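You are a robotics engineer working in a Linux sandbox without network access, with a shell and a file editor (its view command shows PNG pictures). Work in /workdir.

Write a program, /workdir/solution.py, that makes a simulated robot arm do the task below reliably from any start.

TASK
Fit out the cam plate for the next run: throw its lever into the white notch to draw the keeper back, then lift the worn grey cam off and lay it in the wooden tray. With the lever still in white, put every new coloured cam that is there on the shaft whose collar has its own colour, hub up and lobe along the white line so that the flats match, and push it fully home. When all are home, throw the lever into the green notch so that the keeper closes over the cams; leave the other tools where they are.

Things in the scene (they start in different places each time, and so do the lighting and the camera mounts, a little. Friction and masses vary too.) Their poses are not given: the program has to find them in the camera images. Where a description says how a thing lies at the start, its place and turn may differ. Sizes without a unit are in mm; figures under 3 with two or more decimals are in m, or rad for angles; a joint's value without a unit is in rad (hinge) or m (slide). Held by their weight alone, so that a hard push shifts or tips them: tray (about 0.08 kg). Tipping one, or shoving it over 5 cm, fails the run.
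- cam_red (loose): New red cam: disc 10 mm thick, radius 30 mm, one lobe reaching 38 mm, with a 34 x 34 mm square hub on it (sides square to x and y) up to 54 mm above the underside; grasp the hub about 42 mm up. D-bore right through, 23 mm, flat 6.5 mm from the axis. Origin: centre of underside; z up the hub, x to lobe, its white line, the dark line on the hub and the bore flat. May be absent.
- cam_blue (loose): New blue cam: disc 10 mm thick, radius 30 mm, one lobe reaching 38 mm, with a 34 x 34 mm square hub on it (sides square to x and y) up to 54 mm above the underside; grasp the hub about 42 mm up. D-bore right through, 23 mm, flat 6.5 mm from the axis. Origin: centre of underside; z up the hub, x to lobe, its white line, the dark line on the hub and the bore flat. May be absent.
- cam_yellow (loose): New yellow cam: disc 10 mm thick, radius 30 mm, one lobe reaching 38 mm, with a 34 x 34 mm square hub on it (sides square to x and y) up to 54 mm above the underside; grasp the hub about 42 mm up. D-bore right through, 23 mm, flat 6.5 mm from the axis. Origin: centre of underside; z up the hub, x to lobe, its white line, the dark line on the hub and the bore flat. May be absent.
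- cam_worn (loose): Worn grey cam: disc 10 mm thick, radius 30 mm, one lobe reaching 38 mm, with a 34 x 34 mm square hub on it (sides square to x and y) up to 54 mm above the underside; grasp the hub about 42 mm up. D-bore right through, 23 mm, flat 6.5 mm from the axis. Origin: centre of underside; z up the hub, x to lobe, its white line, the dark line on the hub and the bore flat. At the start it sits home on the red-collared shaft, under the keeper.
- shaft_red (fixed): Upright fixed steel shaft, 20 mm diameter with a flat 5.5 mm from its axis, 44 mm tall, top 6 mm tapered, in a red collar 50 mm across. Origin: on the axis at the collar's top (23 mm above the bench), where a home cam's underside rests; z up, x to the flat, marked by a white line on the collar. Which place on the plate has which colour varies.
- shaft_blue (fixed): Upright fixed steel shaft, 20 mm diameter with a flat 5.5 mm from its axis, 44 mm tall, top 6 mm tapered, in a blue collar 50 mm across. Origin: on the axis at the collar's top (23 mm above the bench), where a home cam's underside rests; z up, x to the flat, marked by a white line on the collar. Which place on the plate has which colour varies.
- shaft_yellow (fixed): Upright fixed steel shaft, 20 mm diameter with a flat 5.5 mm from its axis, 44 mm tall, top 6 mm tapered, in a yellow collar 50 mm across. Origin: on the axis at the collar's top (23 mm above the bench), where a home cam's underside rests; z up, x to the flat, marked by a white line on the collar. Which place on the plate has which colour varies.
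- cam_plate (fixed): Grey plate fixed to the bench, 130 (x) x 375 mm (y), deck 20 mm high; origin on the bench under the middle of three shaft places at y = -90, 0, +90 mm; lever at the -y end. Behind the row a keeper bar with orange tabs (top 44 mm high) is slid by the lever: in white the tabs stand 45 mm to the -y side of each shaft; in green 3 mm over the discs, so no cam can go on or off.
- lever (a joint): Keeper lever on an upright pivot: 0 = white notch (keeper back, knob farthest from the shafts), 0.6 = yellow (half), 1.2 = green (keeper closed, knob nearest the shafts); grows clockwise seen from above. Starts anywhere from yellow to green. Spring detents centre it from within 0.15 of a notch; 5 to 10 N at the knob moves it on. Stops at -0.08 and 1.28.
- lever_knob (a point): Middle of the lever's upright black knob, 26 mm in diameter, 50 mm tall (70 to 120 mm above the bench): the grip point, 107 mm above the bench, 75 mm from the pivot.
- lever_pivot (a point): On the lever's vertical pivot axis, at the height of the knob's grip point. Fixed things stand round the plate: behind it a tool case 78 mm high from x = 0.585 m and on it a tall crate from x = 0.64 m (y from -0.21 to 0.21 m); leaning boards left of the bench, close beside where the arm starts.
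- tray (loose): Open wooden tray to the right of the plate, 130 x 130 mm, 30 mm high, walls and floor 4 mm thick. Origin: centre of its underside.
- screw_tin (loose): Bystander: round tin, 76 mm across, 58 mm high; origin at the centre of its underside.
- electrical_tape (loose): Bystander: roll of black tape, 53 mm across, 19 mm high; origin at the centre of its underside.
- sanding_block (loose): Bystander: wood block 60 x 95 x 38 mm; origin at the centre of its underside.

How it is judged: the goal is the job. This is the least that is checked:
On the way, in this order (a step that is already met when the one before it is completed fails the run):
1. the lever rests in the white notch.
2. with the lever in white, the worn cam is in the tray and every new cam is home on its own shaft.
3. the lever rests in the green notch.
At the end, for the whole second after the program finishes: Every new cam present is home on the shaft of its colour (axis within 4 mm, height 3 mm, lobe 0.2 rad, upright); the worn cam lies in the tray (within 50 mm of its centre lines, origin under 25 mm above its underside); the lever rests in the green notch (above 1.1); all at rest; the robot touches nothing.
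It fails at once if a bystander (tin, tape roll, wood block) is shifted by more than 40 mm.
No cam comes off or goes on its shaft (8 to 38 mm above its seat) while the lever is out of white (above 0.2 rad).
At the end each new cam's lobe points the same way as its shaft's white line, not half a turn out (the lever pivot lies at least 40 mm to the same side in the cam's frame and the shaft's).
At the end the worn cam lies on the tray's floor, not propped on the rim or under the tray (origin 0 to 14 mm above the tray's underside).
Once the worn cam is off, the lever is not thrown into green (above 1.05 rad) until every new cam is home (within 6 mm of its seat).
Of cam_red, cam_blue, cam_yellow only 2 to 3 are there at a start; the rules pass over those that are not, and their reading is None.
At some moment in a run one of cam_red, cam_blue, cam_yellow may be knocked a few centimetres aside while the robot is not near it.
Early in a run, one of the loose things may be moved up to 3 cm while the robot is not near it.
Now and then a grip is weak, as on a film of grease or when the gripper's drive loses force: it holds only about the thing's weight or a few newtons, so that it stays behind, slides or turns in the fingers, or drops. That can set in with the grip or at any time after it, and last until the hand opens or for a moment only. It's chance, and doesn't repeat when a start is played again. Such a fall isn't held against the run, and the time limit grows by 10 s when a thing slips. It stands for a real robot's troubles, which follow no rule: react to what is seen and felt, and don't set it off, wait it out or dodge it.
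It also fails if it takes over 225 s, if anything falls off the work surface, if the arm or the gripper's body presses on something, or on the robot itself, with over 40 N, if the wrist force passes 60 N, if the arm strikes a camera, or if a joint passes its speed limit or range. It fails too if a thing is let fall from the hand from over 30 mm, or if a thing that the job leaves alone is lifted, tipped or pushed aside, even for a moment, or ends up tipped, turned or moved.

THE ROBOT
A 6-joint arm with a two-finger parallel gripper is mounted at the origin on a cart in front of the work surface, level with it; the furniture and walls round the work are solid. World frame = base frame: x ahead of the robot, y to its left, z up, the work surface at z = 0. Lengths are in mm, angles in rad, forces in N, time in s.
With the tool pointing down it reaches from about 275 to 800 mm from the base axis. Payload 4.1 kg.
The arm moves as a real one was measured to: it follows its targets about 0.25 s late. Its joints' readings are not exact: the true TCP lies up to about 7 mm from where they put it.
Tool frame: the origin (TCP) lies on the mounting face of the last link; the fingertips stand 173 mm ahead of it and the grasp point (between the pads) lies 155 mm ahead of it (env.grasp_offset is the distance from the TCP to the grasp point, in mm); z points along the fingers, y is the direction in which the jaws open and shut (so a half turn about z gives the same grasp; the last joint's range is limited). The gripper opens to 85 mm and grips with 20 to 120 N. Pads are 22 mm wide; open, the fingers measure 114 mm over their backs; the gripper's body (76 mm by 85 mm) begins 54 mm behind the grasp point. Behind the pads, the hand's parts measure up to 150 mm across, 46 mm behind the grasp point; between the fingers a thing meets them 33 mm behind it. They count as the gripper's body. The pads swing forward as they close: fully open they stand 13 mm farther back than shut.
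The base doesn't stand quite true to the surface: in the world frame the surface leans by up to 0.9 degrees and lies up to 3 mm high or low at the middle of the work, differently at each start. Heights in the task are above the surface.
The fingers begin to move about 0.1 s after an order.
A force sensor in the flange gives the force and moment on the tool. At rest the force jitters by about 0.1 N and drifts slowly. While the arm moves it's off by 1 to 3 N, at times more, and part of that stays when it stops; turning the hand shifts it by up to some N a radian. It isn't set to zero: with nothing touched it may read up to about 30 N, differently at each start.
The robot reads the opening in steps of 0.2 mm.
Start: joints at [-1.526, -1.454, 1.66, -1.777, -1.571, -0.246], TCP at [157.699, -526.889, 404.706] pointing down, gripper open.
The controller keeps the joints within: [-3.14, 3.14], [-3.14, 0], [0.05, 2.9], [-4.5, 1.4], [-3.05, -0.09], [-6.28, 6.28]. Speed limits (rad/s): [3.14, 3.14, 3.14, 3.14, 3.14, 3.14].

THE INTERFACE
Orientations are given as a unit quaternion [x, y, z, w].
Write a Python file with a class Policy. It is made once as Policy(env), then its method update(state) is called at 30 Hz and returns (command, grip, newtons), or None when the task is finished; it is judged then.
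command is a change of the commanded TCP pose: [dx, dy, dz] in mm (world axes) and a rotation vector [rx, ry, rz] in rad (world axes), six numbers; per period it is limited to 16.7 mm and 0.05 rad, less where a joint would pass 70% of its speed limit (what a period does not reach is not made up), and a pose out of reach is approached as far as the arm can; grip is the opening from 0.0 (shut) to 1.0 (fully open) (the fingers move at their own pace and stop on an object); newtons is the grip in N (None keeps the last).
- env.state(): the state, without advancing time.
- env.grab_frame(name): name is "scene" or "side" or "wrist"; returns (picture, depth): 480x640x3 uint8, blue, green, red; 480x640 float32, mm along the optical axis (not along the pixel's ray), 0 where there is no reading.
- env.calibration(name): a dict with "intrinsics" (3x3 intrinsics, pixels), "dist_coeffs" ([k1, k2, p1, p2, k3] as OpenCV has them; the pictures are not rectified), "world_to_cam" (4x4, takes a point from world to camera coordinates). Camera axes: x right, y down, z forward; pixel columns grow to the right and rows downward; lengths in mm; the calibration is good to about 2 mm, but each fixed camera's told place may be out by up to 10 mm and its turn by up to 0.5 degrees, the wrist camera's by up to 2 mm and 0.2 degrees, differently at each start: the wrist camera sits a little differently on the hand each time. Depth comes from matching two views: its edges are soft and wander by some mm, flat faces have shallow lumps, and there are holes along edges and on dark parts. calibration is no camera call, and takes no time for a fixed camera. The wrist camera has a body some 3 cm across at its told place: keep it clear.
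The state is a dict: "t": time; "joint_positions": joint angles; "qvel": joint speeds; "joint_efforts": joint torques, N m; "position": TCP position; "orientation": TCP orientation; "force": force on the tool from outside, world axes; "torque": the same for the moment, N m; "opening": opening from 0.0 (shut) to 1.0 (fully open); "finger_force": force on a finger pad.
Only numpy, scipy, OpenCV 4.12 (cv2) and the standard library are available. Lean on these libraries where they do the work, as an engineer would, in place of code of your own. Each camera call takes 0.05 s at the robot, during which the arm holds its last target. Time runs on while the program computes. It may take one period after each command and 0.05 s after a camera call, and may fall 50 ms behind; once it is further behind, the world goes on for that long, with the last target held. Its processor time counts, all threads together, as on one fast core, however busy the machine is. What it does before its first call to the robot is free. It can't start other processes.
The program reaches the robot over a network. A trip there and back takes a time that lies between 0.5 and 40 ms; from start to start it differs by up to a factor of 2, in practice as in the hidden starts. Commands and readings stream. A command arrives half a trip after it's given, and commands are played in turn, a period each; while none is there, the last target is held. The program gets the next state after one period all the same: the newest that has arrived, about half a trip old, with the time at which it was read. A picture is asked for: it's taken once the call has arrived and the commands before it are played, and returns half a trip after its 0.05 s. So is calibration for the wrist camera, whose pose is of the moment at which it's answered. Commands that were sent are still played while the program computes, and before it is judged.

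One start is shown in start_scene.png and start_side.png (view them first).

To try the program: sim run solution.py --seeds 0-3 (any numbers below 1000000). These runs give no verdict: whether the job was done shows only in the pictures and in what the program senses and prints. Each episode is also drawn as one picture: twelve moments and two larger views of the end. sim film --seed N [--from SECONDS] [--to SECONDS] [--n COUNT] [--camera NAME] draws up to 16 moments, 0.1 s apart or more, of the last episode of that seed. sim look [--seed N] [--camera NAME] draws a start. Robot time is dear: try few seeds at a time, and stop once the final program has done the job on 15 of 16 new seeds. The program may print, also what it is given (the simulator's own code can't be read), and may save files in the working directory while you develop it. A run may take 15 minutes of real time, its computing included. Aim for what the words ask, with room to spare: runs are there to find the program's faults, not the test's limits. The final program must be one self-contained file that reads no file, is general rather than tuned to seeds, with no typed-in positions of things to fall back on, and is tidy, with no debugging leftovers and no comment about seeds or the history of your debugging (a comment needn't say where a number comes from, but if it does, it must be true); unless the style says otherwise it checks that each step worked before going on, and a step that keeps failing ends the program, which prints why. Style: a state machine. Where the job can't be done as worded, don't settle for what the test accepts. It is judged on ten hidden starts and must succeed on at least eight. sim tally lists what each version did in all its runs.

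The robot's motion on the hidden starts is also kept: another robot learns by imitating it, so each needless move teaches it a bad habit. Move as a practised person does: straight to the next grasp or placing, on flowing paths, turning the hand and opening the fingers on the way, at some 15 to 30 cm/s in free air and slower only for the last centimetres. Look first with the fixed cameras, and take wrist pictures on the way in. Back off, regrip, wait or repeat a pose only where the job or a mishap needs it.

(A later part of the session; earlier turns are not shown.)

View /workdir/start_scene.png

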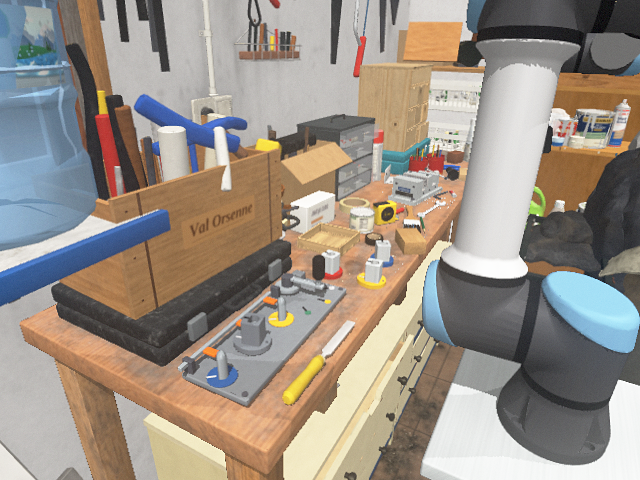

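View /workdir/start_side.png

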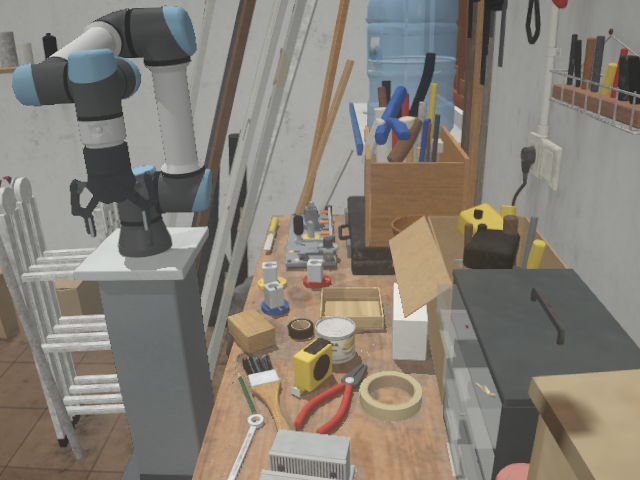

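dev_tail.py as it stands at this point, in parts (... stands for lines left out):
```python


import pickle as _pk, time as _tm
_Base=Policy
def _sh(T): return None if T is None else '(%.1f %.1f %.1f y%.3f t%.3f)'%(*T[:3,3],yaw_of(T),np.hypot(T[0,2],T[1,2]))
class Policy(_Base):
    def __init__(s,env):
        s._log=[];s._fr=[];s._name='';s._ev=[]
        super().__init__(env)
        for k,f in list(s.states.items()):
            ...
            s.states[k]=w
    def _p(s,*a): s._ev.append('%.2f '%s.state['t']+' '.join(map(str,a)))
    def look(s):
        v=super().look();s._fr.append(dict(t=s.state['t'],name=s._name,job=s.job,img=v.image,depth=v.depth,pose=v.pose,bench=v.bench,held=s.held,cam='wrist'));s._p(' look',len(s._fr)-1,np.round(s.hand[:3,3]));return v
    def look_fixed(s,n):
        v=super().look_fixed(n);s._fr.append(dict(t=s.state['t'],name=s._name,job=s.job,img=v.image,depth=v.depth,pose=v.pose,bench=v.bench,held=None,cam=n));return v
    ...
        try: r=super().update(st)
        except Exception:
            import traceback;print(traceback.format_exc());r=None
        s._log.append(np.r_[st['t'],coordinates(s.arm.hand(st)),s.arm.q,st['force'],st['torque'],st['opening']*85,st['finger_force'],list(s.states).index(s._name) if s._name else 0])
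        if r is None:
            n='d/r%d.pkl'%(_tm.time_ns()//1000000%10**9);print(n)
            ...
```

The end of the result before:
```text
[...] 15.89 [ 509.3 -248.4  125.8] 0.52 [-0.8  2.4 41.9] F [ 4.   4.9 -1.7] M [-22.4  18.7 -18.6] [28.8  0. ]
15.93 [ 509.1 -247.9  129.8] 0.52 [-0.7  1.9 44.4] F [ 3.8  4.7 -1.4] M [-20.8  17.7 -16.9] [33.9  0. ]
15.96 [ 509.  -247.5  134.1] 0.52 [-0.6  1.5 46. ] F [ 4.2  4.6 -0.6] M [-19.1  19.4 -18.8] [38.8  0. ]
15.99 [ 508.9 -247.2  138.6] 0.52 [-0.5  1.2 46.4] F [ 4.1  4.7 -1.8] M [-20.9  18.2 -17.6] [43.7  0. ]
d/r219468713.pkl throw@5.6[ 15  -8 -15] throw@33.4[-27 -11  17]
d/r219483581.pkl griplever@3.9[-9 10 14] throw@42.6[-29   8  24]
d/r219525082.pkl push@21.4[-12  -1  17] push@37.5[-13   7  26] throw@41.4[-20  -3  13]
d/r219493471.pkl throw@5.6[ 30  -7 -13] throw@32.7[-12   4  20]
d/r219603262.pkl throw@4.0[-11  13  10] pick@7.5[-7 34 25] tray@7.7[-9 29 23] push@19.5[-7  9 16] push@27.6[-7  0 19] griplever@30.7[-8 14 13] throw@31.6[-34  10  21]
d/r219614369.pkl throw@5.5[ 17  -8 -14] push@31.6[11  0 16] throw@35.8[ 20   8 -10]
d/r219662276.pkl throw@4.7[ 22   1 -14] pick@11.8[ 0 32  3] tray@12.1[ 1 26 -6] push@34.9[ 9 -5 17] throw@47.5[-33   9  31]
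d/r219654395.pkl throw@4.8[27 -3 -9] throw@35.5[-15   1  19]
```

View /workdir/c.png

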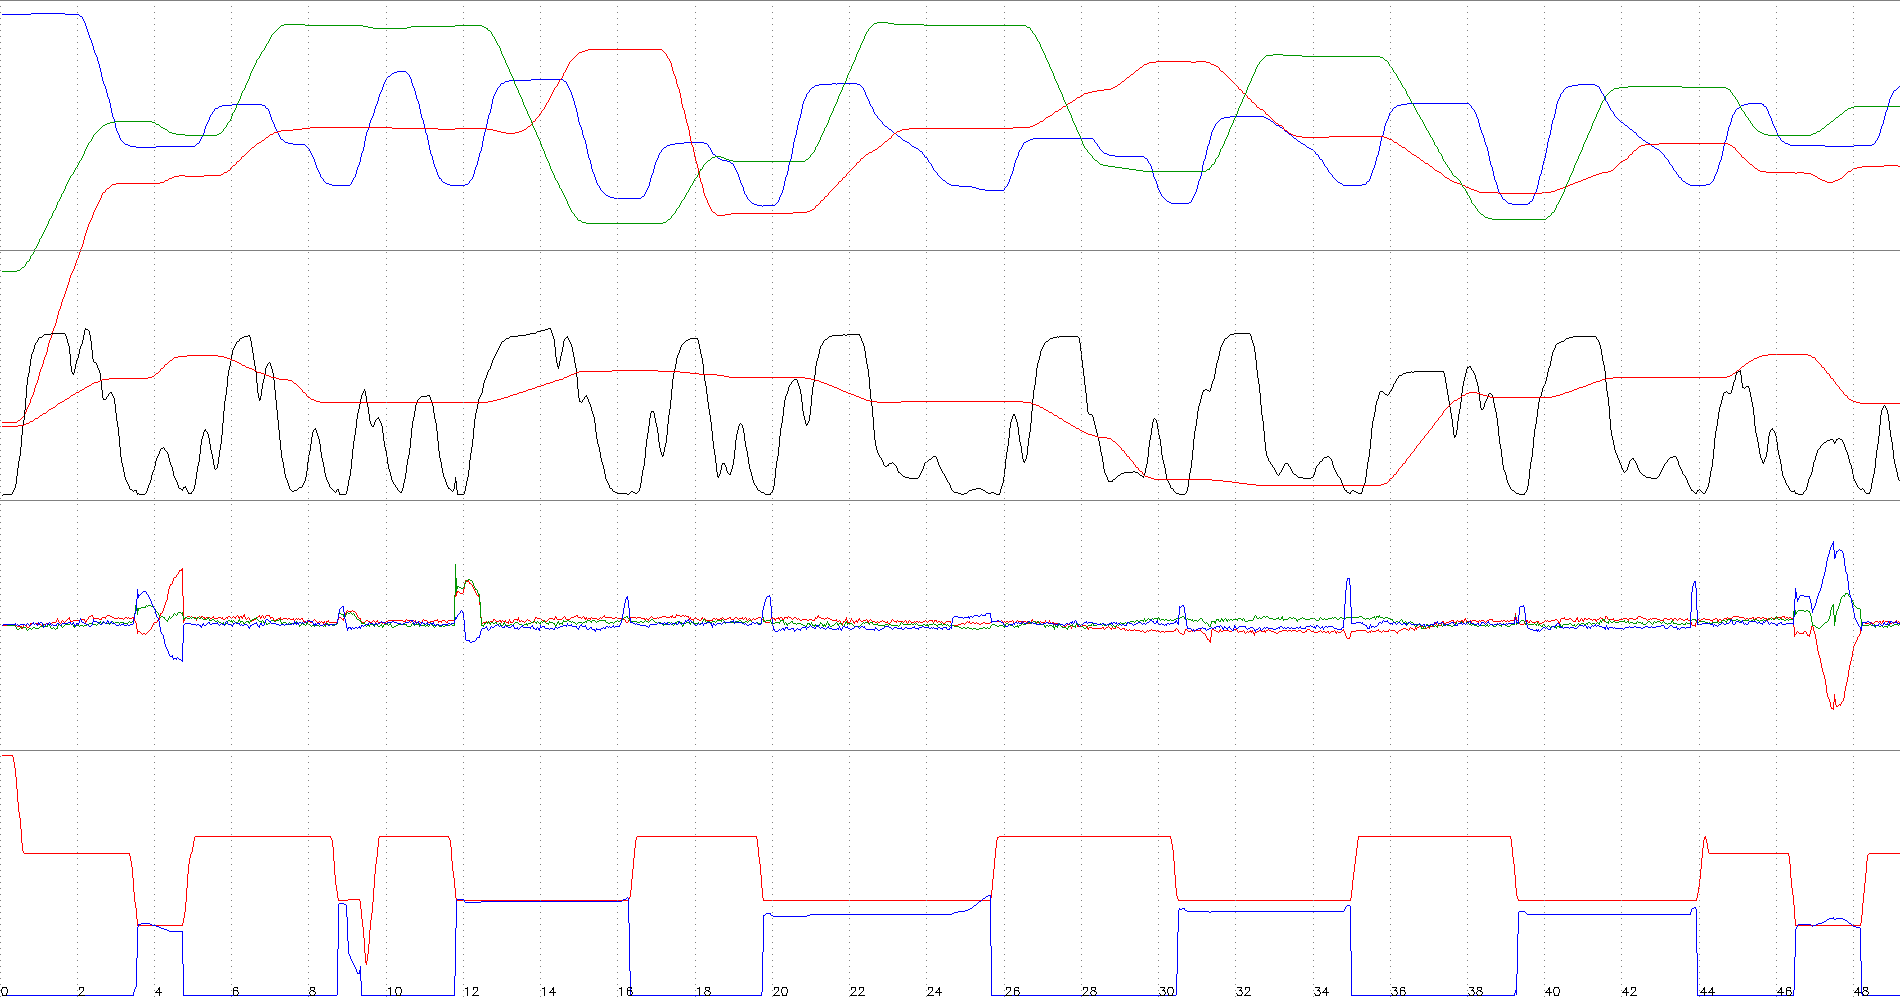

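```bash
cd /workdir; for f in d/r*.pkl; do python3 ev.py $f | grep -E 'held|home [TF]' | awk '{printf "%s %s %s %s | ",substr($2,1,2),$4,$5,$7}'; echo; done; python3 fr.py d/r219662276.pkl 4 6 17 18 15 13
```

View /workdir/a.png

```text
he (0.5 -1.9 y0.008 | he (2.2 -1.5 y-1.571 | ho (0.9 0.7 y-0.004 | he (-2.0 -1.3 y1.569 | ho (1.2 -0.3 y0.009 | 
he (-1.9 -0.9 y-0.004 | he (-0.2 -1.7 y-0.002 | ho (0.3 0.4 y0.005 | he (0.6 -1.4 y-0.000 | ho (0.4 -0.2 y-0.006 | 
he (-0.9 -1.1 y0.005 | he (0.6 -1.2 y0.006 | ho (0.6 1.2 y-0.008 | he (-0.9 -1.0 y0.002 | ho (0.7 0.0 y0.004 | he (-0.2 -1.1 y0.011 | ho (0.7 -1.0 y-0.001 | 
he (-0.1 0.3 y-0.002 | he (0.3 0.3 y0.005 | ho (0.4 -0.1 y0.002 | he (0.5 0.1 y0.007 | ho (0.4 0.2 y-0.006 | he (0.4 0.1 y0.005 | ho (0.4 0.1 y-0.003 | 
he (-0.1 -1.3 y0.002 | he (-0.4 -0.7 y0.003 | ho (0.5 0.2 y0.005 | he (1.2 -1.5 y0.006 | ho (0.7 0.3 y0.010 | he (1.1 -1.2 y0.012 | ho (0.6 0.5 y0.005 | 
he (-0.7 -1.4 y-0.000 | he (0.3 -1.2 y0.012 | ho (0.4 0.2 y0.003 | he (1.6 -1.4 y-0.003 | ho (-0.1 0.1 y0.004 | 
he (-0.2 -1.7 y0.003 | he (1.1 -1.7 y0.004 | ho (0.6 0.0 y0.002 | he (0.4 -1.9 y-0.002 | ho (0.1 0.0 y0.006 | he (-0.8 -1.4 y1.571 | ho (0.5 -0.3 y0.008 | 
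he (-0.2 0.0 y0.000 | he (0.4 -0.5 y0.002 | ho (0.3 0.4 y0.001 | he (-1.0 -0.5 y-0.005 | ho (0.5 0.2 y0.012 | 
he (0.6 -0.6 y0.011 | he (0.2 -0.6 y0.008 | ho (0.7 0.0 y0.000 | he (0.6 -0.8 y-1.566 | ho (0.6 0.3 y0.001 | 
he (0.5 -2.0 y0.004 | he (0.3 -2.1 y0.006 | ho (0.7 0.2 y0.004 | he (0.8 -2.1 y0.007 | ho (0.5 0.6 y-0.003 | 
he (0.8 -0.1 y0.004 | he (-0.1 0.1 y0.001 | ho (0.4 -0.1 y0.002 | he (0.2 0.2 y0.002 | ho (0.5 -0.3 y0.003 | 
he (-0.2 -0.9 y-0.001 | he (0.5 -1.1 y0.002 | ho (-0.3 0.3 y0.001 | he (-0.0 -0.9 y0.003 | ho (0.5 0.4 y-0.002 | 
he (-0.9 -1.3 y0.004 | he (0.3 -1.6 y0.003 | ho (0.1 -0.1 y0.001 | he (-2.3 -1.8 y3.141 | ho (0.8 -0.4 y-0.003 | he (-1.3 -1.7 y0.001 | ho (0.1 0.2 y0.000 |
```

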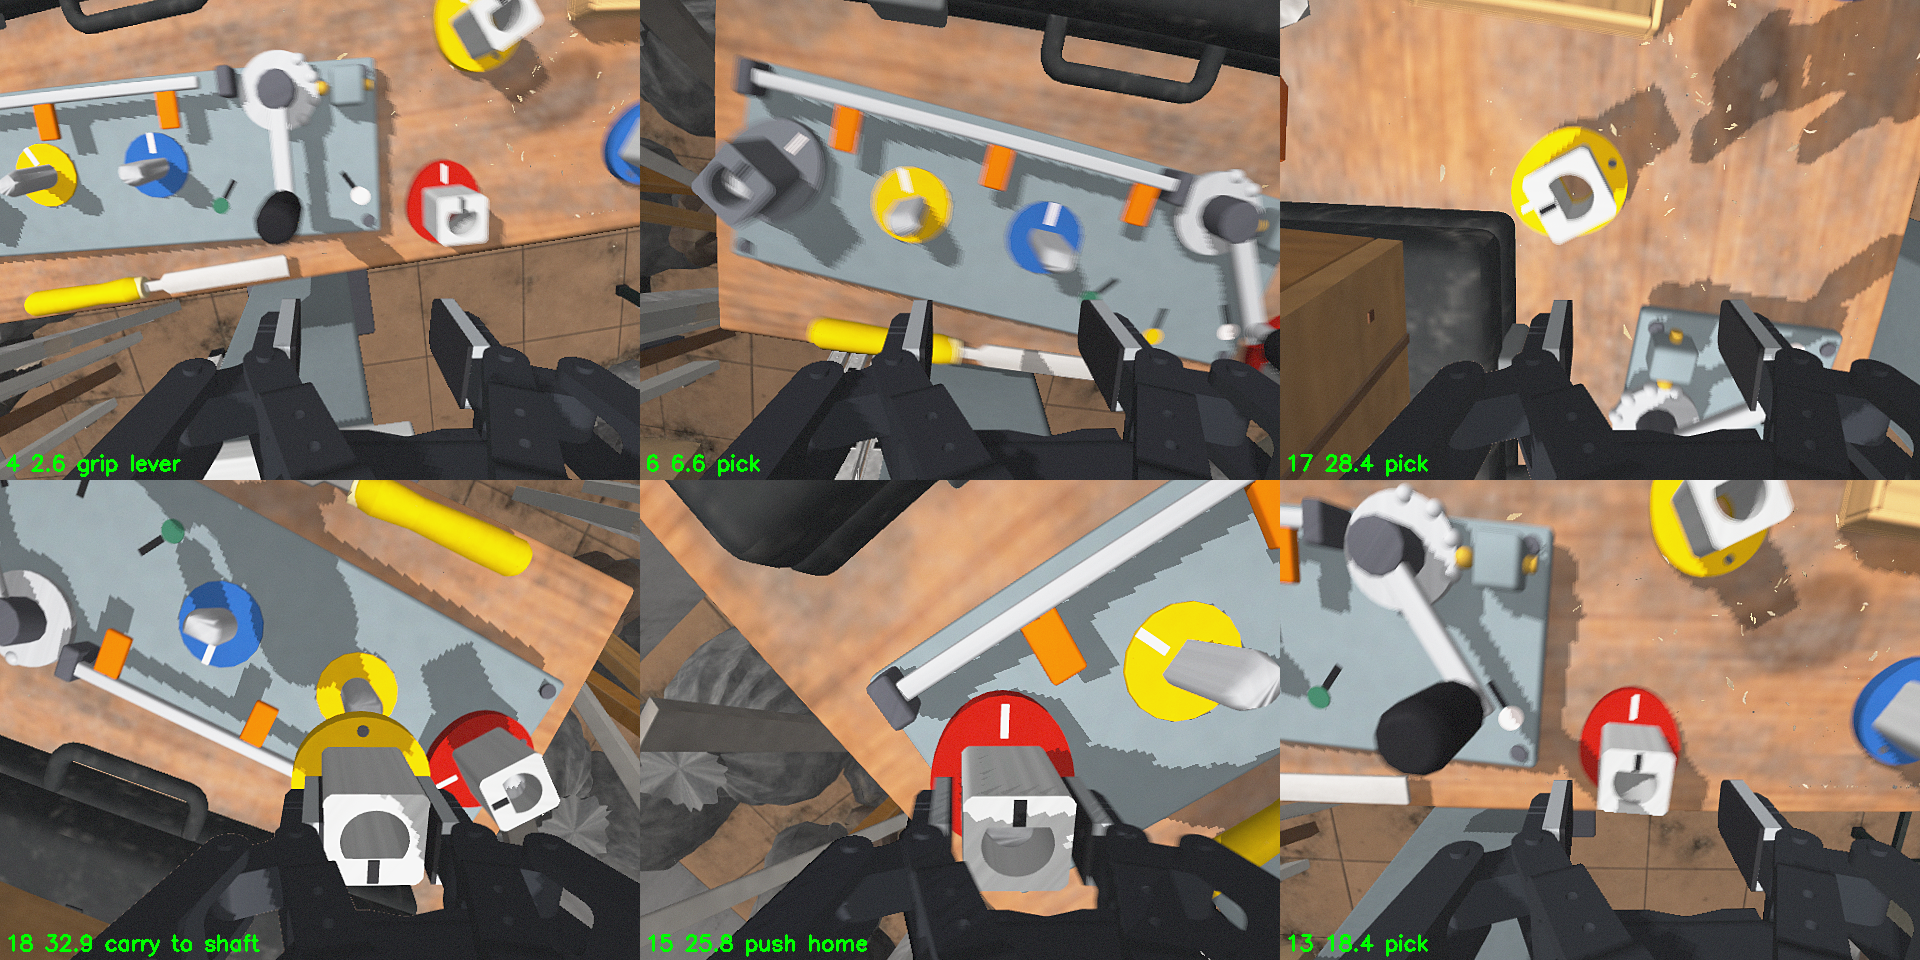

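```bash
cd /workdir; python3 - <<'E'
from ed import *
s=open('p1.py').read()
s=rep(s,"HUB_OUTLINE = hub_outline()\n",'''def cam_surface():
    """Points spread over the outside of a cam, and their outward normals."""
    grid = np.mgrid[-33:42:3.0, -33:34:3.0, -2:58:3.0].reshape(3, -1).T
    grid = grid[(np.abs(cam_distance(grid)) < 1.5) & (gap(grid, (0, 0)) > BORE_R + 2)]
    normals = np.stack([cam_distance(grid + e) - cam_distance(grid - e) for e in 0.1 * np.eye(3)], 1)
    normals /= np.linalg.norm(normals, axis=1, keepdims=True) + 1e-9
    return grid - normals * cam_distance(grid)[:, None], normals


HUB_OUTLINE = hub_outline()
CAM_POINTS, CAM_NORMALS = cam_surface()
''')
s=cut(s,"    def solid","    def blobs",'''    def solid(self, low, high):
        """Mask of what lies between two heights, without the stray points along the edges of things."""
        step = cv2.morphologyEx(cv2.medianBlur(self.depth, 3), cv2.MORPH_GRADIENT, np.ones((3, 3), np.uint8))
        return self.between(low, high) & (step < 5)

''')
s+='''

def agreement(view, T, colour):
    """Share of the near side of a cam at T that the picture bears out, less what it contradicts."""
    facing = np.sum(CAM_NORMALS * (to_local(T, view.pose[:3, 3]) - CAM_POINTS), 1) > 60
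    points = to_world(T, CAM_POINTS[facing])[None]
    depth = view.sample(view.depth, points, False)[0]
    beyond = np.where(depth > 0, depth - to_local(view.pose, points)[0, :, 2], -99)
    pale = view.sample(view.saturation, points, False)[0] < 70
    painted = pale if colour == WORN else view.sample(view.paint[colour], points, False)[0] > 0
    matches = (np.abs(beyond) < 2.5) & np.where(CAM_POINTS[facing, 2] < DISC_H + 0.5, painted, pale)
    return matches.mean() - 2 * np.mean(beyond > 5)


def find_any_way_up(view, points, colour):
    """Pose of a cam, however it lies, among points that are mostly its own, and the fit's agreement."""
    points = thin(points, 250).astype(float)
    centre = points.mean(0)
    sight = (view.pose[:3, 3] - centre) / np.linalg.norm(view.pose[:3, 3] - centre)
    guesses = []
    for tilt in (0.01, 0.4, 0.8, 1.3, 1.85, 2.3):
        for azimuth in np.linspace(0, 2 * np.pi, int(1 + 15 * np.sin(tilt)), endpoint=False):
            for roll in np.arange(3) * np.pi / 6:
                T = pose(rotvec=(0, 0, azimuth)) @ pose(rotvec=(0, tilt, 0)) @ pose(rotvec=(0, 0, roll))
                shown = np.maximum(CAM_NORMALS @ (sight @ T[:3, :3]), 0)
                T[:3, 3] = centre - T[:3, :3] @ (shown @ CAM_POINTS / shown.sum())
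                guesses.append((np.minimum(np.abs(cam_distance(to_local(T, points))), 8).mean(), T))
    guesses.sort(key=lambda guess: guess[0])
    fits = [fit_cam(points, fit_cam(points, T, 3.0, 8), 1.0, 8) for _, T in guesses[:20]]
    T = max(fits, key=lambda fit: agreement(view, fit, colour))
    fits = [fit_cam(points, T @ pose(rotvec=(0, 0, quarter * np.pi / 2)), 0.7) for quarter in range(4)]
    return max(((fit, agreement(view, fit, colour)) for fit in fits), key=lambda found: found[1])
'''
s=rep(s,'''    """Rigid fit of the cam's surface to points; returns the pose and the points' distances."""''','''    """Pose near T that lays the cam's surface on the points."""''')
s=rep(s,"    return moved(fit.x), np.abs(fit.fun[:-6])","    return moved(fit.x)")
s=rep(s,"T, _ = fit_cam(thin(own","T = fit_cam(thin(own")
open('p1.py','w').write(s)

s=open('p2.py').read()
s=cut(s,"OPEN_FOR_HUB, OPEN","# Boxes",'''JAW_OFFSET = 1.0        # a gripped hub appears this far to -y in the hand frame
OPEN_FOR_HUB, OPEN_FOR_KNOB, ROUND_KNOB = 56.0, 50.0, 2 * KNOB_R + 2
GRIP_FORCE = 28.0
GIVE = 0.006            # mm a period for each N of side load while a cam is on a shaft
CRUISE_H = 89.0         # clears everything on the bench but the knob
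STRAIGHT_LIFT = 50.0    # how far the hand moves straight up or down at either end of a move
SLIDE_ALLOWANCE = 18.0  # added on the way up with a cam, in case it slides down in the fingers
CAMERA_BERTH, WRIST_BERTH = 36.0, 50.0
MOST_LEAN, FITTING_LEAN = 1.15, 0.3
''')
s=cut(s,"class Policy","    def update",'''class Policy:
    """State machine. Each state is a generator that yields once a period and returns the next state."""

    ATTEMPTS = 5

    def __init__(self, env):
        self.env = env
        self.state = env.state()
        self.arm = Arm(self.state, env.grasp_offset)
        self.wrist = Camera(env.calibration("wrist"))
        self.mount = np.linalg.inv(self.arm.hand(self.state)) @ self.wrist.pose
        self.fixed = {name: Camera(env.calibration(name)) for name in ("scene", "side")}
        self.jaws = JAW_SPAN
        self.forces = deque(maxlen=6)   # in the hand frame, where the sensor's offset stays put
        self.zero = np.zeros(3)         # their mean when nothing was touched
        self.failures = Counter()
        self.view = None                # the latest view
        self.furniture = None           # points of the tall things behind the work
        self.plate = self.tray = self.pivot = None
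        self.lever = None               # the lever's angle
        self.notch = WHITE              # where it is to go next
        self.seats = {}                 # colour: pose of a cam that is home on that shaft
        self.lines_seen = set()         # the seats whose direction has been measured
        self.cams = {}                  # colour: pose, for the cams still to be dealt with
        self.cams_seen = {WORN}         # the cams that are surely there
        self.fitted = set()
        self.job = WORN                 # the cam in work
        self.held = None                # its pose in the hand frame
        self.states = {
            "survey": self.survey, "reach lever": self.reach_lever, "throw lever": self.throw_lever,
            "next cam": self.next_cam, "pick": self.pick, "lay in tray": self.lay_in_tray,
            "carry to shaft": self.carry_to_shaft, "push home": self.push_home,
            "find cam": self.find_cam, "pick fallen": self.pick_fallen, "stand up": self.stand_up,
            "withdraw": self.withdraw}
        self.machine = self.run()

''')
s=rep(s,"self.jaws / JAW_SPAN, self.squeeze","self.jaws / JAW_SPAN, GRIP_FORCE")
s=s[:s.index("    # ------------------------------------------------------------ senses")]+'''    # ------------------------------------------------------------ senses

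    @property
    def hand(self):
        return self.arm.hand(self.state)

    @property
    def opening(self):
        return self.state["opening"] * JAW_SPAN

    @property
    def dropped(self):
        return self.held is not None and self.opening < 2 * HUB_HALF - 5

    @property
    def hang(self):
        """How far the fingers, or the cam in them, reach below the grasp point."""
        return FINGERTIP if self.held is None else -to_world(self.held, CAM_POINTS)[:, 2].min()

    @property
    def knob(self):
        """Middle of the knob's top."""
        return self.knob_pose(self.lever)[:3] + (0, 0, KNOB_TOP - KNOB_GRIP_H)

    def tare(self):
        self.zero = np.mean(self.forces, 0)

    def to_go(self):
        return gap(self.hand[:3, 3], self.arm.goal)

    def look_fixed(self, name):
        camera = self.fixed[name]
        return View(camera, self.env.grab_frame(name), camera.pose)

    def look(self):
        """Wrist picture, placed where the moving hand was when the exposure began."""
        before = self.env.state()
        frame = self.env.grab_frame("wrist")
        self.state = self.env.state()
        span = max(self.state["t"] - before["t"], EXPOSURE)
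        first, last = coordinates(self.arm.hand(before)), coordinates(self.hand)
        moved = last - first
        moved[3] = wrap(moved[3])
        camera_pose = hand_pose(first + moved * (1 - EXPOSURE / span)) @ self.mount
        self.view = View(self.wrist, frame, camera_pose, self.view.bench)

    def in_sight(self, T):
        """Whether the wrist camera would now see the hub of a cam at T, beyond or between the fingers."""
        x, y, z = to_local(self.hand @ self.mount, to_world(T, np.array([0, 0, HUB_TOP])))
        right, down, size = x / z, y / z, 26 / z
        beyond = abs(right) < 0.75 - size and -0.57 + size < down < 0.17 - size
        return beyond or (abs(right - 0.12) < 0.22 - size and -0.3 < down < 0.42 - size)

    def note_cams(self, near=None):
        """Update the cams still to be dealt with from the latest view; returns the colours seen."""
        seen = find_cams(self.view, near)
        for colour, T in seen.items():
            self.cams_seen.add(colour)
            if colour in self.cams or (colour != WORN and colour not in self.fitted):
                self.cams[colour] = T
        return seen.keys()

    def note_job(self):
        """Update the cam in work from the latest view, where it was or close by; True if it was seen."""
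        found = measure_cam(self.view, self.cams[self.job], 5.0)
        if found and found[1] == self.job:
            self.cams[self.job] = found[0]
            self.cams_seen.add(self.job)
            return True
        return self.job in self.note_cams(self.cams[self.job][:3, 3])

    def note_fallen(self):
        """Look for the cam in work, lying any way up, among the things that are not accounted for."""
        view = self.view
        colour = view.saturation < 70 if self.job == WORN else (view.saturation < 70) | (view.paint[self.job] > 0)
        mask = view.solid(4, 135) & colour & (view.value > 45)
        mask[mask] = ~self.is_fixture(view.points[mask])
        spot = self.cams[self.job][:3, 3]
        seeds = mask if self.job == WORN else mask & (view.paint[self.job] > 0)
        centres = [np.median(patch, 0) for patch in view.blobs(seeds, 200)]
        points = view.points[mask]
        for centre in sorted(centres, key=lambda c: gap(c, spot))[:4]:
            T, score = find_any_way_up(view, points[np.linalg.norm(points - centre, axis=1) < 62], self.job)
            if score > 0.4:
                self.cams[self.job] = T
                return True
        return False

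    def note_seat(self, colour):
        found = find_collar(self.view, colour, self.seats[colour][:3, 3])
        if found:
            position, yaw = found
            if yaw is None:
                yaw = yaw_of(self.seats[colour])
            else:
                self.lines_seen.add(colour)
            self.seats[colour] = level_pose(position, yaw, self.view.normal)
        return found is not None

    def note_lever(self):
        found = find_lever(self.view, self.pivot, yaw_of(self.plate))
        if found:
            self.pivot, self.lever = found
        return found is not None

    def note_tray(self):
        centre = self.tray[:2, 3]
        tray = find_tray(self.view, centre - 130, centre + 130, yaw_of(self.tray) + np.arange(-3, 4) * 0.08)
        found = tray is not None and gap(tray[:2, 3], centre) < 60
        if found:
            self.tray = tray
        return found

    def note_held(self):
        """Measure how the cam sits in the fingers; False if it is not found there."""
        hand = self.view.pose @ np.linalg.inv(self.mount)
        for slid, turned in ((0, 0), (-10, 0), (10, 0), (-20, 0), (-5, 0.3), (-5, -0.3), (-15, 0.3), (-15, -0.3)):
            found = measure_cam(self.view, hand @ pose((0, 0, slid), (0, turned, 0)) @ self.held, 6.0)
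            if found and gap(to_local(hand, to_world(found[0], np.array([0, 0, GRIP_H]))), (0, 0)) < 20:
                self.held = np.linalg.inv(hand) @ found[0]
                return True
        return False

    def is_fixture(self, points):
        """Which points belong to the plate and what is fixed on it, or to the other loose cams."""
        level = self.view.level(self.pivot[:2], 0, yaw_of(self.plate)) @ pose((*-PIVOT_ON_PLATE, 0))
        x, y, z = to_local(level, points).T
        lever = np.linspace(self.pivot, self.knob, 8)
        known = (np.abs(x) < 72) & (-260 < y) & (y < 125) & (z < SEAT_H + 2)
        known |= (x > 52) & (x < 95) & (z < 50) & (y > -160)
        known |= (gap(points, self.pivot) < 31) & (z < 38)
        known |= (np.abs(x - PIVOT_ON_PLATE[0]) < 17) & (np.abs(y + 238) < 20) & (z < 47)
        known |= (gap(points[:, None], lever).min(1) < 10) & (np.abs(z - PIVOT_TOP + 3) < 6)
        known |= (gap(points, self.pivot) < 16) & (z < PIVOT_TOP + 3) | (gap(points, lever[-1]) < 16)
        for seat in self.seats.values():
            known |= (gap(points, seat[:3, 3]) < 13) & (z < SEAT_H + SHAFT_LEN + 3)
        others = [T for c, T in self.cams.items() if c != self.job] + [self.seats[c] for c in self.fitted]
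        for T in others:
            known |= cam_distance(to_local(T, points)) < 4
        return known

    def is_done(self, T):
        """Whether the cam in work, at pose T, is flat on the tray's floor or home on its shaft."""
        height = self.view.height_of(T[:3, 3])
        if T[2, 2] < np.cos(0.12):
            return False
        if self.job == WORN:
            return np.abs(to_local(self.tray, T[:3, 3])[:2]).max() < 42 and height < TRAY_FLOOR + 4
        off = np.linalg.inv(self.seats[self.job]) @ T
        return gap(off[:3, 3], (0, 0)) < 6 and abs(yaw_of(off)) < 0.25 and abs(height - SEAT_H) < 1.8

    # ------------------------------------------------------------ planning

    def surroundings(self, low, centre, reach):
        """Points above a height that the hand must miss: those in view, the knob, the tray's rim, other cams."""
        side = np.linspace(-TRAY_HALF, TRAY_HALF, 20)
        rim = [(a, b, TRAY_H) for edge in side[[0, -1]] for along in side for a, b in ((edge, along), (along, edge))]
        knob = np.vstack([ring([KNOB_R], np.arange(12) * np.pi / 6, -z)[:, 0] for z in range(0, 60, 15)])
        cams = [to_world(T, CAM_POINTS[::8]) for colour, T in self.cams.items() if colour != self.job]
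        seen = self.view.points[self.view.solid(low, 85)]
        seen = thin(seen[gap(seen, centre) < reach], 2000)
        seen = seen[cam_distance(to_local(self.cams[self.job], seen)) > 7]
        return np.vstack([seen, to_world(self.tray, np.array(rim)), knob + self.knob, *cams])

    def clearance(self, T, points):
        """Room between the hand at pose T and the points or the furniture; negative where they overlap."""
        outside = np.abs(to_local(T, points)[:, None] - HAND_BOXES[:, 0]) - HAND_BOXES[:, 1]
        room = (np.linalg.norm(np.maximum(outside, 0), axis=2) + np.minimum(outside.max(2), 0)).min()
        eye = (T @ self.mount)[:3, 3]
        wrist = to_world(T, np.array([(0, 0, 160.0), (0, 0, 220), (0, 0, 280)]))
        return min(room, np.linalg.norm(points - eye, axis=1).min() - 25,
                   self.furniture.query(eye)[0] - CAMERA_BERTH + 10,
                   self.furniture.query(wrist)[0].min() - WRIST_BERTH)

    def headroom(self, path, start, goal):
        """Least z of the grasp point along a path, for the hand and what hangs in it."""
        hang, knob = self.hang, self.knob
        out, left = gap(path, start), gap(path, goal)
        leaving = start[2] + STRAIGHT_LIFT + out + (0 if self.held is None else SLIDE_ALLOWANCE)
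        least = np.minimum(self.view.at(goal, CRUISE_H + hang)[2], np.minimum(leaving, goal[2] + STRAIGHT_LIFT + left))
        least[gap(path, knob) < KNOB_R + LOBE_R + 14] = knob[2] + hang + 10
        arrived = (left < 5) & (np.abs(path[:, 3] - goal[3]) < 0.15)
        return np.where((out < 1.5) | arrived, -np.inf, least)

'''+s[s.index("    def is_clear"):s.index("    def grasp_pose")]+'''    def grasp_pose(self, heading_for=None):
        """The one of the hub's four grips that has room at both ends and needs the least turning."""
        cam = self.cams[self.job]
        obstacles = self.surroundings(self.view.height_of(cam[:3, 3]) + GRIP_H - FINGERTIP + 1, cam[:3, 3], 90)
        obstacles = obstacles[gap(obstacles, cam[:3, 3]) > 30]
        options = []
        for quarter in range(4):
            grip = pose((0, 0, GRIP_H), (0, 0, quarter * np.pi / 2)) @ pose((0, JAW_OFFSET, 0))
            q = coordinates(cam @ grip)
            room, turning = self.clearance(cam @ grip, obstacles), abs(q[3])
            if heading_for is not None:
                turning += abs(q[3] - heading_for)
            if self.job != WORN:
                at_shaft = yaw_of(self.seats[self.job] @ grip)
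                turning += abs(at_shaft) + abs(at_shaft - q[3])
            options.append((turning + 0.6 * (quarter > 0) + 2 * max(5 - room, 0), q))
        return min(options, key=lambda option: option[0])[1]

    def fallen_grasp_pose(self):
        """A grip on the hub of a tilted or lying cam: as near along its axis as there is room for."""
        cam = self.cams[self.job]
        disc = to_world(cam, CAM_POINTS[CAM_POINTS[:, 2] < DISC_H + 0.5][::4])
        obstacles = np.vstack([self.surroundings(-5, cam[:3, 3], 110), disc])
        options = []
        for quarter, pitch, back in product(range(4), np.arange(-10, 11) * 0.2, (0, 5, 10)):
            T = (cam @ pose((0, 0, GRIP_H), (0, 0, quarter * np.pi / 2))
                 @ pose(rotvec=(0, pitch, 0)) @ pose((0, JAW_OFFSET, back)))
            lean = np.arccos(np.clip(T[2, 2], -1, 1))
            if lean < 0.75:
                room = min(self.clearance(T @ pose((0, 0, way)), obstacles) for way in (0, 25, 60))
                cost = 3 * abs(pitch) + 2 * lean + 0.4 * abs(yaw_of(T)) + 0.15 * back + max(4 - room, 0)
                options.append((cost, T))
        if not options:
            raise GiveUp(f"the hub of the {self.job} cam cannot be reached as it lies")
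        return min(options, key=lambda option: option[0])[1]

    def standing_pose(self):
        """Hand pose that puts the held cam on a free spot of the bench, as near upright as the wrist allows."""
        axis = self.held[:3, 2]
        side, lean = np.sign(axis[0]), min(np.arccos(np.clip(axis[2], -1, 1)), MOST_LEAN)
        here = self.arm.goal
        obstacles = self.surroundings(7, here, 300)
        level = self.view.points[self.view.between(-3, 3)]
        bench, things = cKDTree(thin(level, 4000)[:, :2]), cKDTree(obstacles[:, :2])
        options = []
        for dx, dy, across in product(range(-40, 101, 20), range(-100, 101, 20), (-2.0, -1.57, 1.57, 2.0)):
            spot = here[:2] + (dx, dy)
            towards = bearing(spot) + across
            T = self.view.level(spot, 0, towards + np.pi * (side > 0)) @ pose(rotvec=(0, -side * lean, 0))
            T[2, 3] += T[2, 3] - to_world(T @ self.held, CAM_POINTS)[:, 2].min()
            stands = spot + 25 * np.sin(lean) * heading(towards)
            round_it = ring([55], np.arange(8) * np.pi / 4, 0)[:, 0, :2] + stands
            room = min(self.clearance(T, obstacles), self.clearance(T @ pose((0, 0, 70)), obstacles),
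                       things.query([spot, stands])[0].min() - LOBE_R - 5)
            unseen = bench.query(round_it)[0].max()
            options.append((max(15 - room, 0) + 0.3 * max(unseen - 8, 0) + abs(wrap(yaw_of(T)) - here[3]), T))
        return min(options, key=lambda option: option[0])[1]

    def knob_pose(self, angle):
        yaw = yaw_of(self.plate) + YELLOW - angle
        T = self.view.level(self.pivot[:2] - LEVER_R * heading(yaw), KNOB_GRIP_H, yaw)
        return coordinates(T @ pose((0, JAW_OFFSET, 0)))

    def tray_pose(self, lift):
        """Hand over the tray, turned no further than it takes to keep the camera off the furniture."""
        spot = self.tray[:2, 3] - (8, 0)
        for yaw in np.arange(0, 1.7, 0.1):
            T = self.view.level(spot, TRAY_FLOOR, yaw + yaw_of(self.held)) @ np.linalg.inv(self.held)
            if self.furniture.query((T @ self.mount)[:3, 3])[0] > CAMERA_BERTH + 10:
                break
        return coordinates(T) + vertical(lift)

    def shaft_pose(self, lift, back=0.0):
        T = self.seats[self.job] @ pose((0, 0, lift)) @ np.linalg.inv(self.held)
        q = coordinates(T @ pose((-back, 0, 0)))
        if abs(q[3]) > 2.6:
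            q[3] = self.arm.goal[3] + wrap(q[3] - self.arm.goal[3])
        return q

    # ------------------------------------------------------------ actions

    def give_way(self):
        """Let the hand drift with a side load, so that a cam does not bind on a shaft."""
        load = (self.forces[-1] - self.zero) * (1, 1, 0)
        size = np.linalg.norm(load)
        if size > 4:
            self.arm.add(np.r_[self.hand[:3, :3] @ load * GIVE * min(size - 4, 30) / size, 0, 0, 0][None])

    def until(self, condition, soft=False):
        """Let the plan play until a condition holds or the arm is at rest; False if the cam is dropped."""
        idle = 0
        while not (condition() or self.dropped) and idle < 15:
            idle = 0 if len(self.arm.plan) else idle + 1
            if soft:
                self.give_way()
            yield
        return not self.dropped

    def near(self, distance):
        return (yield from self.until(lambda: self.to_go() < distance))

    def is_at_goal(self, slack):
        return len(self.arm.plan) < 6 and np.linalg.norm(self.hand[:3, 3] - self.arm.goal[:3]) < slack

    def arrive(self, slack):
        return (yield from self.until(lambda: self.is_at_goal(slack)))

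    def guarded(self, limit, slack, soft=False):
        """Play the plan out, or stop where the hand is pushed up by `limit`; True on such a touch."""
        def touched():
            return self.hand[2, :3] @ (self.forces[-1] - self.zero) > limit

        self.tare()
        yield from self.until(lambda: touched() or self.is_at_goal(slack), soft)
        if not touched():
            return False
        self.arm.halt()
        self.arm.add(vertical(min(self.hand[2, 3] - self.arm.q[2] + 0.5, 15))[None])
        yield
        return True

    def set_down(self, limit, soft=False):
        """Play out a move that ends on a surface, feeling a little further if it is not met."""
        if not (yield from self.guarded(limit, 0.5, soft)) and not self.dropped:
            self.arm.then(self.arm.goal - vertical(5), 15)
            yield from self.guarded(limit / 2, 1.5, soft)

    def carry(self, goal, there):
        """Take the cam towards goal() until there(); False if it is dropped.

        The grip is checked on the way up and after any loss of finger force."""
        self.travel(goal())
        lifted, doubtful = self.hand[2, 3] + SHAFT_LEN, True
        if not (yield from self.until(lambda: self.hand[2, 3] > lifted or there(), soft=True)):
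            return False
        while not (there() or self.dropped):
            if self.state["finger_force"] < GRIP_FORCE / 2:
                doubtful = True
            elif doubtful:
                hang, doubtful = self.hang, False
                self.look()
                if self.note_held() and self.hang > hang + 5:
                    self.travel(goal())
            yield
        return not self.dropped

    def grip_hub(self):
        """Finish the approach and close on the hub; if that goes wrong, let go again and return False."""
        if not (yield from self.guarded(10, 4)):
            self.tare()
            self.jaws = 0.0
            openings = deque(maxlen=3)
            for tick in range(2 * RATE):
                yield
                openings.append(self.opening)
                if tick > 8 and np.ptp(openings) < 0.3:
                    break
            if abs(self.opening - 2 * HUB_HALF) < 4:
                self.held = np.linalg.inv(hand_pose(self.arm.q)) @ self.cams[self.job]
                return True
        yield from self.release(OPEN_FOR_HUB)
        return False

    def release(self, jaws):
        """Open the fingers, taking a picture of the result while they move."""
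        self.jaws, self.held = jaws, None
        for _ in range(5):
            yield
        self.look()
        for _ in range(RATE):
            if self.opening > jaws - 10:
                break
            yield

    def rise_to(self, height):
        self.arm.halt()
        self.arm.then(self.arm.q + vertical(max(height - self.view.height_of(self.arm.q), 0)), RISE)
        return (yield from self.arrive(4))

    def lost(self):
        self.cams[self.job] = self.hand @ self.held
        self.held = None
        self.arm.halt()
        return self.failed(f"{self.job} cam slipped out of the fingers", "find cam")

    def deliver(self):
        """The state that goes on with the cam just gripped."""
        if self.held[2, 2] < np.cos(FITTING_LEAN):
            return "stand up"
        return "lay in tray" if self.job == WORN else "carry to shaft"

    def let_go_and_check(self):
        cam = self.cams[self.job] = self.hand @ self.held
        yield from self.release(OPEN_FOR_HUB)
        if not (self.note_job() and self.is_done(self.cams[self.job])):
            self.cams[self.job] = cam
            return self.failed(f"{self.job} cam not seen in its place", "find cam")
        return self.tick_off()

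    def tick_off(self):
        del self.cams[self.job]
        if self.job != WORN:
            self.fitted.add(self.job)
        return "next cam"

    # ------------------------------------------------------------ states

'''+s[s.index("    def survey"):s.index("    def grip_lever")].replace("grip lever","reach lever")+'''    def reach_lever(self):
        """Bring the open fingers down round the knob, looking at the cams and the lever on the way."""
        start, self.jaws = self.arm.q, OPEN_FOR_KNOB
        self.travel(self.knob_pose(self.lever), short=STRAIGHT_LIFT)
        if WORN in self.cams:
            yield from self.near(230)
            self.look()
            self.note_cams()
        seen = False
        for distance in (110, 45, 5):
            yield from self.near(distance)
            self.look()
            if self.note_lever():
                seen = True
                self.steer(start, self.knob_pose(self.lever))
            if seen and distance < 100:
                break
        if not seen:
            yield from self.rise_to(KNOB_TOP + 90)
            return self.failed("lever not seen", "reach lever")
        if WORN in self.cams:
            self.note_cams(self.seats["red"][:3, 3])
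        if (yield from self.guarded(12, 8)):
            yield from self.rise_to(KNOB_TOP + 50)
            return self.failed("fingers bumped beside the knob", "reach lever")
        return "throw lever"

    def throw_lever(self):
        """Take the knob round its arc, held with a little play so that the stiff arm cannot strain it."""
        self.jaws = ROUND_KNOB
        yield from self.until(lambda: self.opening < ROUND_KNOB + 12)
        sweep = self.notch - self.lever
        share = np.r_[0, np.cumsum(stroke(np.array([1.0, 0, 0, sweep, 0, 0]), FAST)[:, 0])]
        self.arm.add(np.diff([self.knob_pose(self.lever + sweep * s) for s in share], axis=0))
        yield from self.until(lambda: self.is_at_goal(2.5) or np.linalg.norm(self.forces[-1] - self.zero) > 35)
        if len(self.arm.plan) > 5:
            self.arm.halt()
            self.arm.then(coordinates(self.hand), FAST)
        yield from self.release(OPEN_FOR_KNOB)
        if not self.note_lever() or abs(self.lever - self.notch) > 0.12:
            yield from self.rise_to(KNOB_TOP + 35)
            self.look()
            if not self.note_lever() or abs(self.lever - self.notch) > 0.12:
                return self.failed("lever not in its notch", "reach lever")
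        return "next cam" if self.notch == WHITE else "withdraw"

    def next_cam(self):
        """The worn cam first, then the new ones from the far end of the plate towards the lever."""
        yield from ()
        if not self.cams:
            self.notch = GREEN
            return "reach lever"
        self.job = WORN if WORN in self.cams else max(self.cams, key=lambda c: gap(self.seats[c][:3, 3], self.pivot))
        return "pick"

    def pick(self):
        """Reach for the cam's hub, and come down on it only once it has been seen again on the way."""
        start, self.jaws = self.arm.q, OPEN_FOR_HUB
        self.travel(self.grasp_pose(), short=STRAIGHT_LIFT)
        seen, within = False, 150
        while within > 0:
            cam = self.cams[self.job]
            yield from self.until(lambda: self.to_go() < (within if self.in_sight(cam) else min(within, 30)))
            distance = self.to_go()
            self.look()
            if self.note_job():
                seen = True
                self.steer(start, self.grasp_pose(self.arm.goal[3]))
            if self.job == WORN:
                for colour in ("blue", "yellow"):
                    self.note_seat(colour)
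            within = 0 if distance < (70 if seen else 8) else 0.3 * distance
        if not seen:
            return self.failed(f"{self.job} cam not where it was", "find cam")
        if not (yield from self.grip_hub()):
            return self.failed(f"{self.job} cam missed", "find cam")
        if self.job == WORN and gap(self.cams[WORN][:3, 3], self.seats["red"][:3, 3]) < 20:
            self.seats["red"] = level_pose(self.cams[WORN][:3, 3], yaw_of(self.cams[WORN]), self.view.normal)
            self.lines_seen.add("red")
        return self.deliver()

    def lay_in_tray(self):
        """Carry the worn cam over, checking on the tray and the new cams, and set it down on the floor."""
        start = self.arm.q
        if not (yield from self.carry(lambda: self.tray_pose(10), lambda: self.to_go() < 170)):
            return self.lost()
        self.look()
        self.note_tray()
        self.steer(start, self.tray_pose(10))
        yield
        self.note_cams()
        if not (yield from self.near(40)):
            return self.lost()
        self.look()
        self.note_held()
        self.note_tray()
        self.steer(start, self.tray_pose(10))
        self.arm.then(self.arm.goal - vertical(11), 40, overlap=4)
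        yield from self.set_down(5)
        if self.dropped:
            return self.lost()
        if self.view.height_of((self.hand @ self.held)[:3, 3]) > TRAY_H - 8:
            yield from self.rise_to(CRUISE_H + 80)
            return self.failed("worn cam met something above the tray's floor", "lay in tray")
        return (yield from self.let_go_and_check())

    def carry_to_shaft(self):
        """Come in from a little behind the shaft, so that one picture shows collar and held cam."""
        line_behind = abs(yaw_of(self.held)) > 2
        retrying = self.to_go() < 5 and gap(self.arm.q, self.seats[self.job][:3, 3]) < 40
        back = 60 if line_behind or retrying else 28
        if not (yield from self.carry(lambda: self.shaft_pose(SHAFT_LEN + 30, back), lambda: len(self.arm.plan) < 3)):
            return self.lost()
        self.arm.then(self.shaft_pose(SHAFT_LEN + 8), 70, overlap=2)
        look_at = len(self.arm.plan) - 9
        if not (yield from self.until(lambda: len(self.arm.plan) < look_at)):
            return self.lost()
        self.look()
        if not self.note_held():
            return self.failed(f"{self.job} cam sits askew in the fingers", "stand up")
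        if self.deliver() == "stand up":
            return self.failed(f"{self.job} cam has turned in the fingers", "stand up")
        if not (self.note_seat(self.job) and self.job in self.lines_seen):
            yield from self.arrive(4)
            return self.failed(f"{self.job} collar or its line not seen", "carry to shaft")
        self.arm.add(stroke(self.shaft_pose(SHAFT_LEN + 8) - self.arm.goal, 120, 0.25))
        return "push home"

    def push_home(self):
        """Slide the cam down its shaft, slowly at the taper and at the seat, until it is felt to stop."""
        self.arm.then(self.shaft_pose(SHAFT_LEN - 11), 28, overlap=2)
        self.arm.then(self.shaft_pose(4), 70, overlap=2)
        self.arm.then(self.shaft_pose(-1.5), 22, overlap=2)
        yield from self.set_down(8, soft=True)
        if self.dropped:
            return self.lost()
        if self.view.height_of((self.hand @ self.held)[:3, 3]) > SEAT_H + 15:
            self.tare()
            return self.failed(f"{self.job} cam caught on its shaft", "carry to shaft")
        return (yield from self.let_go_and_check())

    def find_cam(self):
        """Look for the cam in work: from straight above first, then along the bench."""
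        self.jaws = OPEN_FOR_HUB
        yield from self.rise_to(self.view.height_of(self.cams[self.job][:3, 3]) + 115 if self.to_go() < 30 else 140)
        self.look()
        if self.job not in self.note_cams():
            x, y = self.cams[self.job][:2, 3]
            for shift in (0, -140, 140, -280, 280):
                yield from self.look_from_above((x, y + shift))
                if self.job in self.note_cams():
                    break
                if self.note_fallen():
                    return "pick fallen"
                if self.job not in self.cams_seen:
                    print(f"There is no {self.job} cam after all.")
                    del self.cams[self.job]
                    return "next cam"
            else:
                raise GiveUp(f"{self.job} cam not found")
        return self.tick_off() if self.is_done(self.cams[self.job]) else "pick"

    def look_from_above(self, spot):
        xy = np.clip(np.subtract(spot, (35, 0)), AREA[0] + 40, (self.plate[0, 3], AREA[1, 1] - 100))
        self.travel(coordinates(self.view.level(xy, 205, 0)))
        yield from self.arrive(1.5)
        self.look()

    def pick_fallen(self):
        """Grip a tilted or lying cam by its hub, coming in along the fingers."""
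        if gap(self.cams[self.job][:3, 3], self.view.pose[:3, 3]) > 110:
            yield from self.look_from_above(self.cams[self.job][:2, 3])
            if not self.note_fallen():
                return self.failed(f"{self.job} cam lost from sight", "find cam")
        T = self.fallen_grasp_pose()
        outside = coordinates(T @ pose((0, 0, 100)))
        self.arm.then(outside + vertical(max(self.arm.goal[2] - outside[2] - 40, 0)), RISE)
        self.arm.then(coordinates(T @ pose((0, 0, 45))), RISE, overlap=4)
        self.arm.then(coordinates(T), 45, overlap=4)
        yield from self.until(lambda: np.linalg.norm(self.hand[:3, 3] - T[:3, 3]) < 50)
        if not (yield from self.grip_hub()):
            self.arm.then(outside, RISE)
            yield from self.arrive(10)
            return self.failed(f"fallen {self.job} cam missed", "find cam")
        return self.deliver()

    def stand_up(self):
        """Put a crookedly held cam down on the open bench, leaning the hand so that it settles hub up."""
        between = (to_world(self.plate, np.array([0, -255, 0]))[1] + self.tray[1, 3] - TRAY_HALF) / 2
        above = coordinates(self.view.level((self.plate[0, 3] - 55, between), 200, 0))
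        self.travel(above)
        if not (yield from self.arrive(3)):
            return self.lost()
        self.look()
        self.note_cams()
        T = self.standing_pose()
        goal = coordinates(T)
        self.arm.then(np.r_[goal[:2], above[2], goal[3], above[4:]], RISE)
        self.arm.then(goal + vertical(90), 100, overlap=4)
        self.arm.then(goal + vertical(20), 120, overlap=4)
        if not (yield from self.arrive(6)):
            return self.lost()
        self.arm.then(goal - vertical(12), 22)
        yield from self.guarded(5, 1.0)
        if self.dropped:
            return self.lost()
        self.cams[self.job] = self.hand @ self.held
        yield from self.release(JAW_SPAN - 10)
        self.arm.then(coordinates(hand_pose(self.arm.goal) @ pose((0, 0, 60))), 80)
        self.arm.then(self.arm.goal + vertical(70), RISE, overlap=4)
        self.arm.then(np.r_[goal[:2], above[2] - 20, goal[3], above[4:]], 100, overlap=4)
        yield from self.arrive(4)
        return self.failed(f"{self.job} cam had to be stood up", "find cam")

    def withdraw(self):
        yield from self.rise_to(KNOB_TOP + 45)
        return "done"
'''
s=rep(s,'''        yield from self.rise_to(self.view.height_of(self.cams[self.job][:3, 3]) + 115 if self.to_go() < 30 else 140)''','''        yield from self.rise_to(150)''')
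s=rep(s,"retrying = self.to_go() < 5 and gap(","retrying = gap(")
open('p2.py','w').write(s)
s=open('p1.py').read()
s=rep(s,"deque\n\nimport cv2","deque\nfrom itertools import product\n\nimport cv2")
open('p1.py','w').write(s)

s=open('dev_tail.py').read()
s=rep(s,"v=super().look();","super().look();v=s.view;")
s=cut(s,"    def is_home","    def update",'''    def is_done(s,T):
        r=super().is_done(T);s._p('  home',r,_sh(np.linalg.inv(s.seats.get(s.job,s.tray))@T),'h%.1f'%s.view.height_of(T[:3,3]));return r
    def note_fallen(s):
        s._fr[-1]['ctx']={k:__import__('copy').deepcopy(getattr(s,k)) for k in 'plate tray pivot lever seats cams fitted job'.split()}
        r=super().note_fallen();s._p('  fallen',r,s.cams[s.job][:3,3].round(),s.cams[s.job][:3,2].round(2));return r
    def fallen_grasp_pose(s):
        T=super().fallen_grasp_pose();s._p('  fgrasp',coordinates(T).round(2),(np.linalg.inv(T)@s.cams[s.job])[:3,2:].T.round(2).tolist());return T
    def standing_pose(s):
        T=super().standing_pose();s._p('  stand',coordinates(T).round(2));return T
''')
s=rep(s,"        s._log.append","""        if r is not None and DROPS:
            if s.held is not None and s._name in('lay in tray','carry to shaft') and s._drop is None and s.job not in s._dropped and len(s._dropped)<DROPS:
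                s._dropped.add(s.job);rng=np.random.default_rng(int(abs(s.plate[0,3])*1000)+len(s._dropped));s._drop=st['t']+rng.uniform(.7,2.3)
            if s._drop is not None:
                if s.held is None or st['t']>s._drop+.25: s._drop=None
                elif st['t']>s._drop: r=(r[0],.5,r[2])
        s._log.append""")
s=rep(s,"s._log=[];","s._drop=None;s._dropped=set(SKIP);s._log=[];")
s=rep(s,"_Base=Policy","_Base=Policy\nDROPS=0;SKIP=()")
open('dev_tail.py','w').write(s)
E
echo "sed 's/^DROPS=0/DROPS=4/' dev.py > drop.py" >> mk.sh; sh mk.sh; python3 -m pyflakes solution.py 2>&1 | head; sh go.sh 9,11 | grep -v drawn;  python3 pk.py $(grep -o 'd/r.*pkl' out.txt)
```

```text
seed 9: ran (34.39 s, 0.43 s of it while the program computed)
  peaks (forces smoothed over 0.04 s; joint_speed as a share of its limit): {'wrist_N': 15.32, 'joint_speed': 0.52}
  printed:
    Done: the cams are home and the keeper is closed.
    d/r220019039.pkl
seed 11: ran (47.28 s, 0.74 s of it while the program computed)
  peaks (forces smoothed over 0.04 s; joint_speed as a share of its limit): {'wrist_N': 16.36, 'joint_speed': 0.57}
  printed:
    Done: the cams are home and the keeper is closed.
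    d/r220039914.pkl
2 run
d/r220019039.pkl pick@7.3[-5 16 15] tray@7.5[-7 17 13] push@19.5[-6 10 15]
d/r220039914.pkl push@21.4[ 5  9 18]
```

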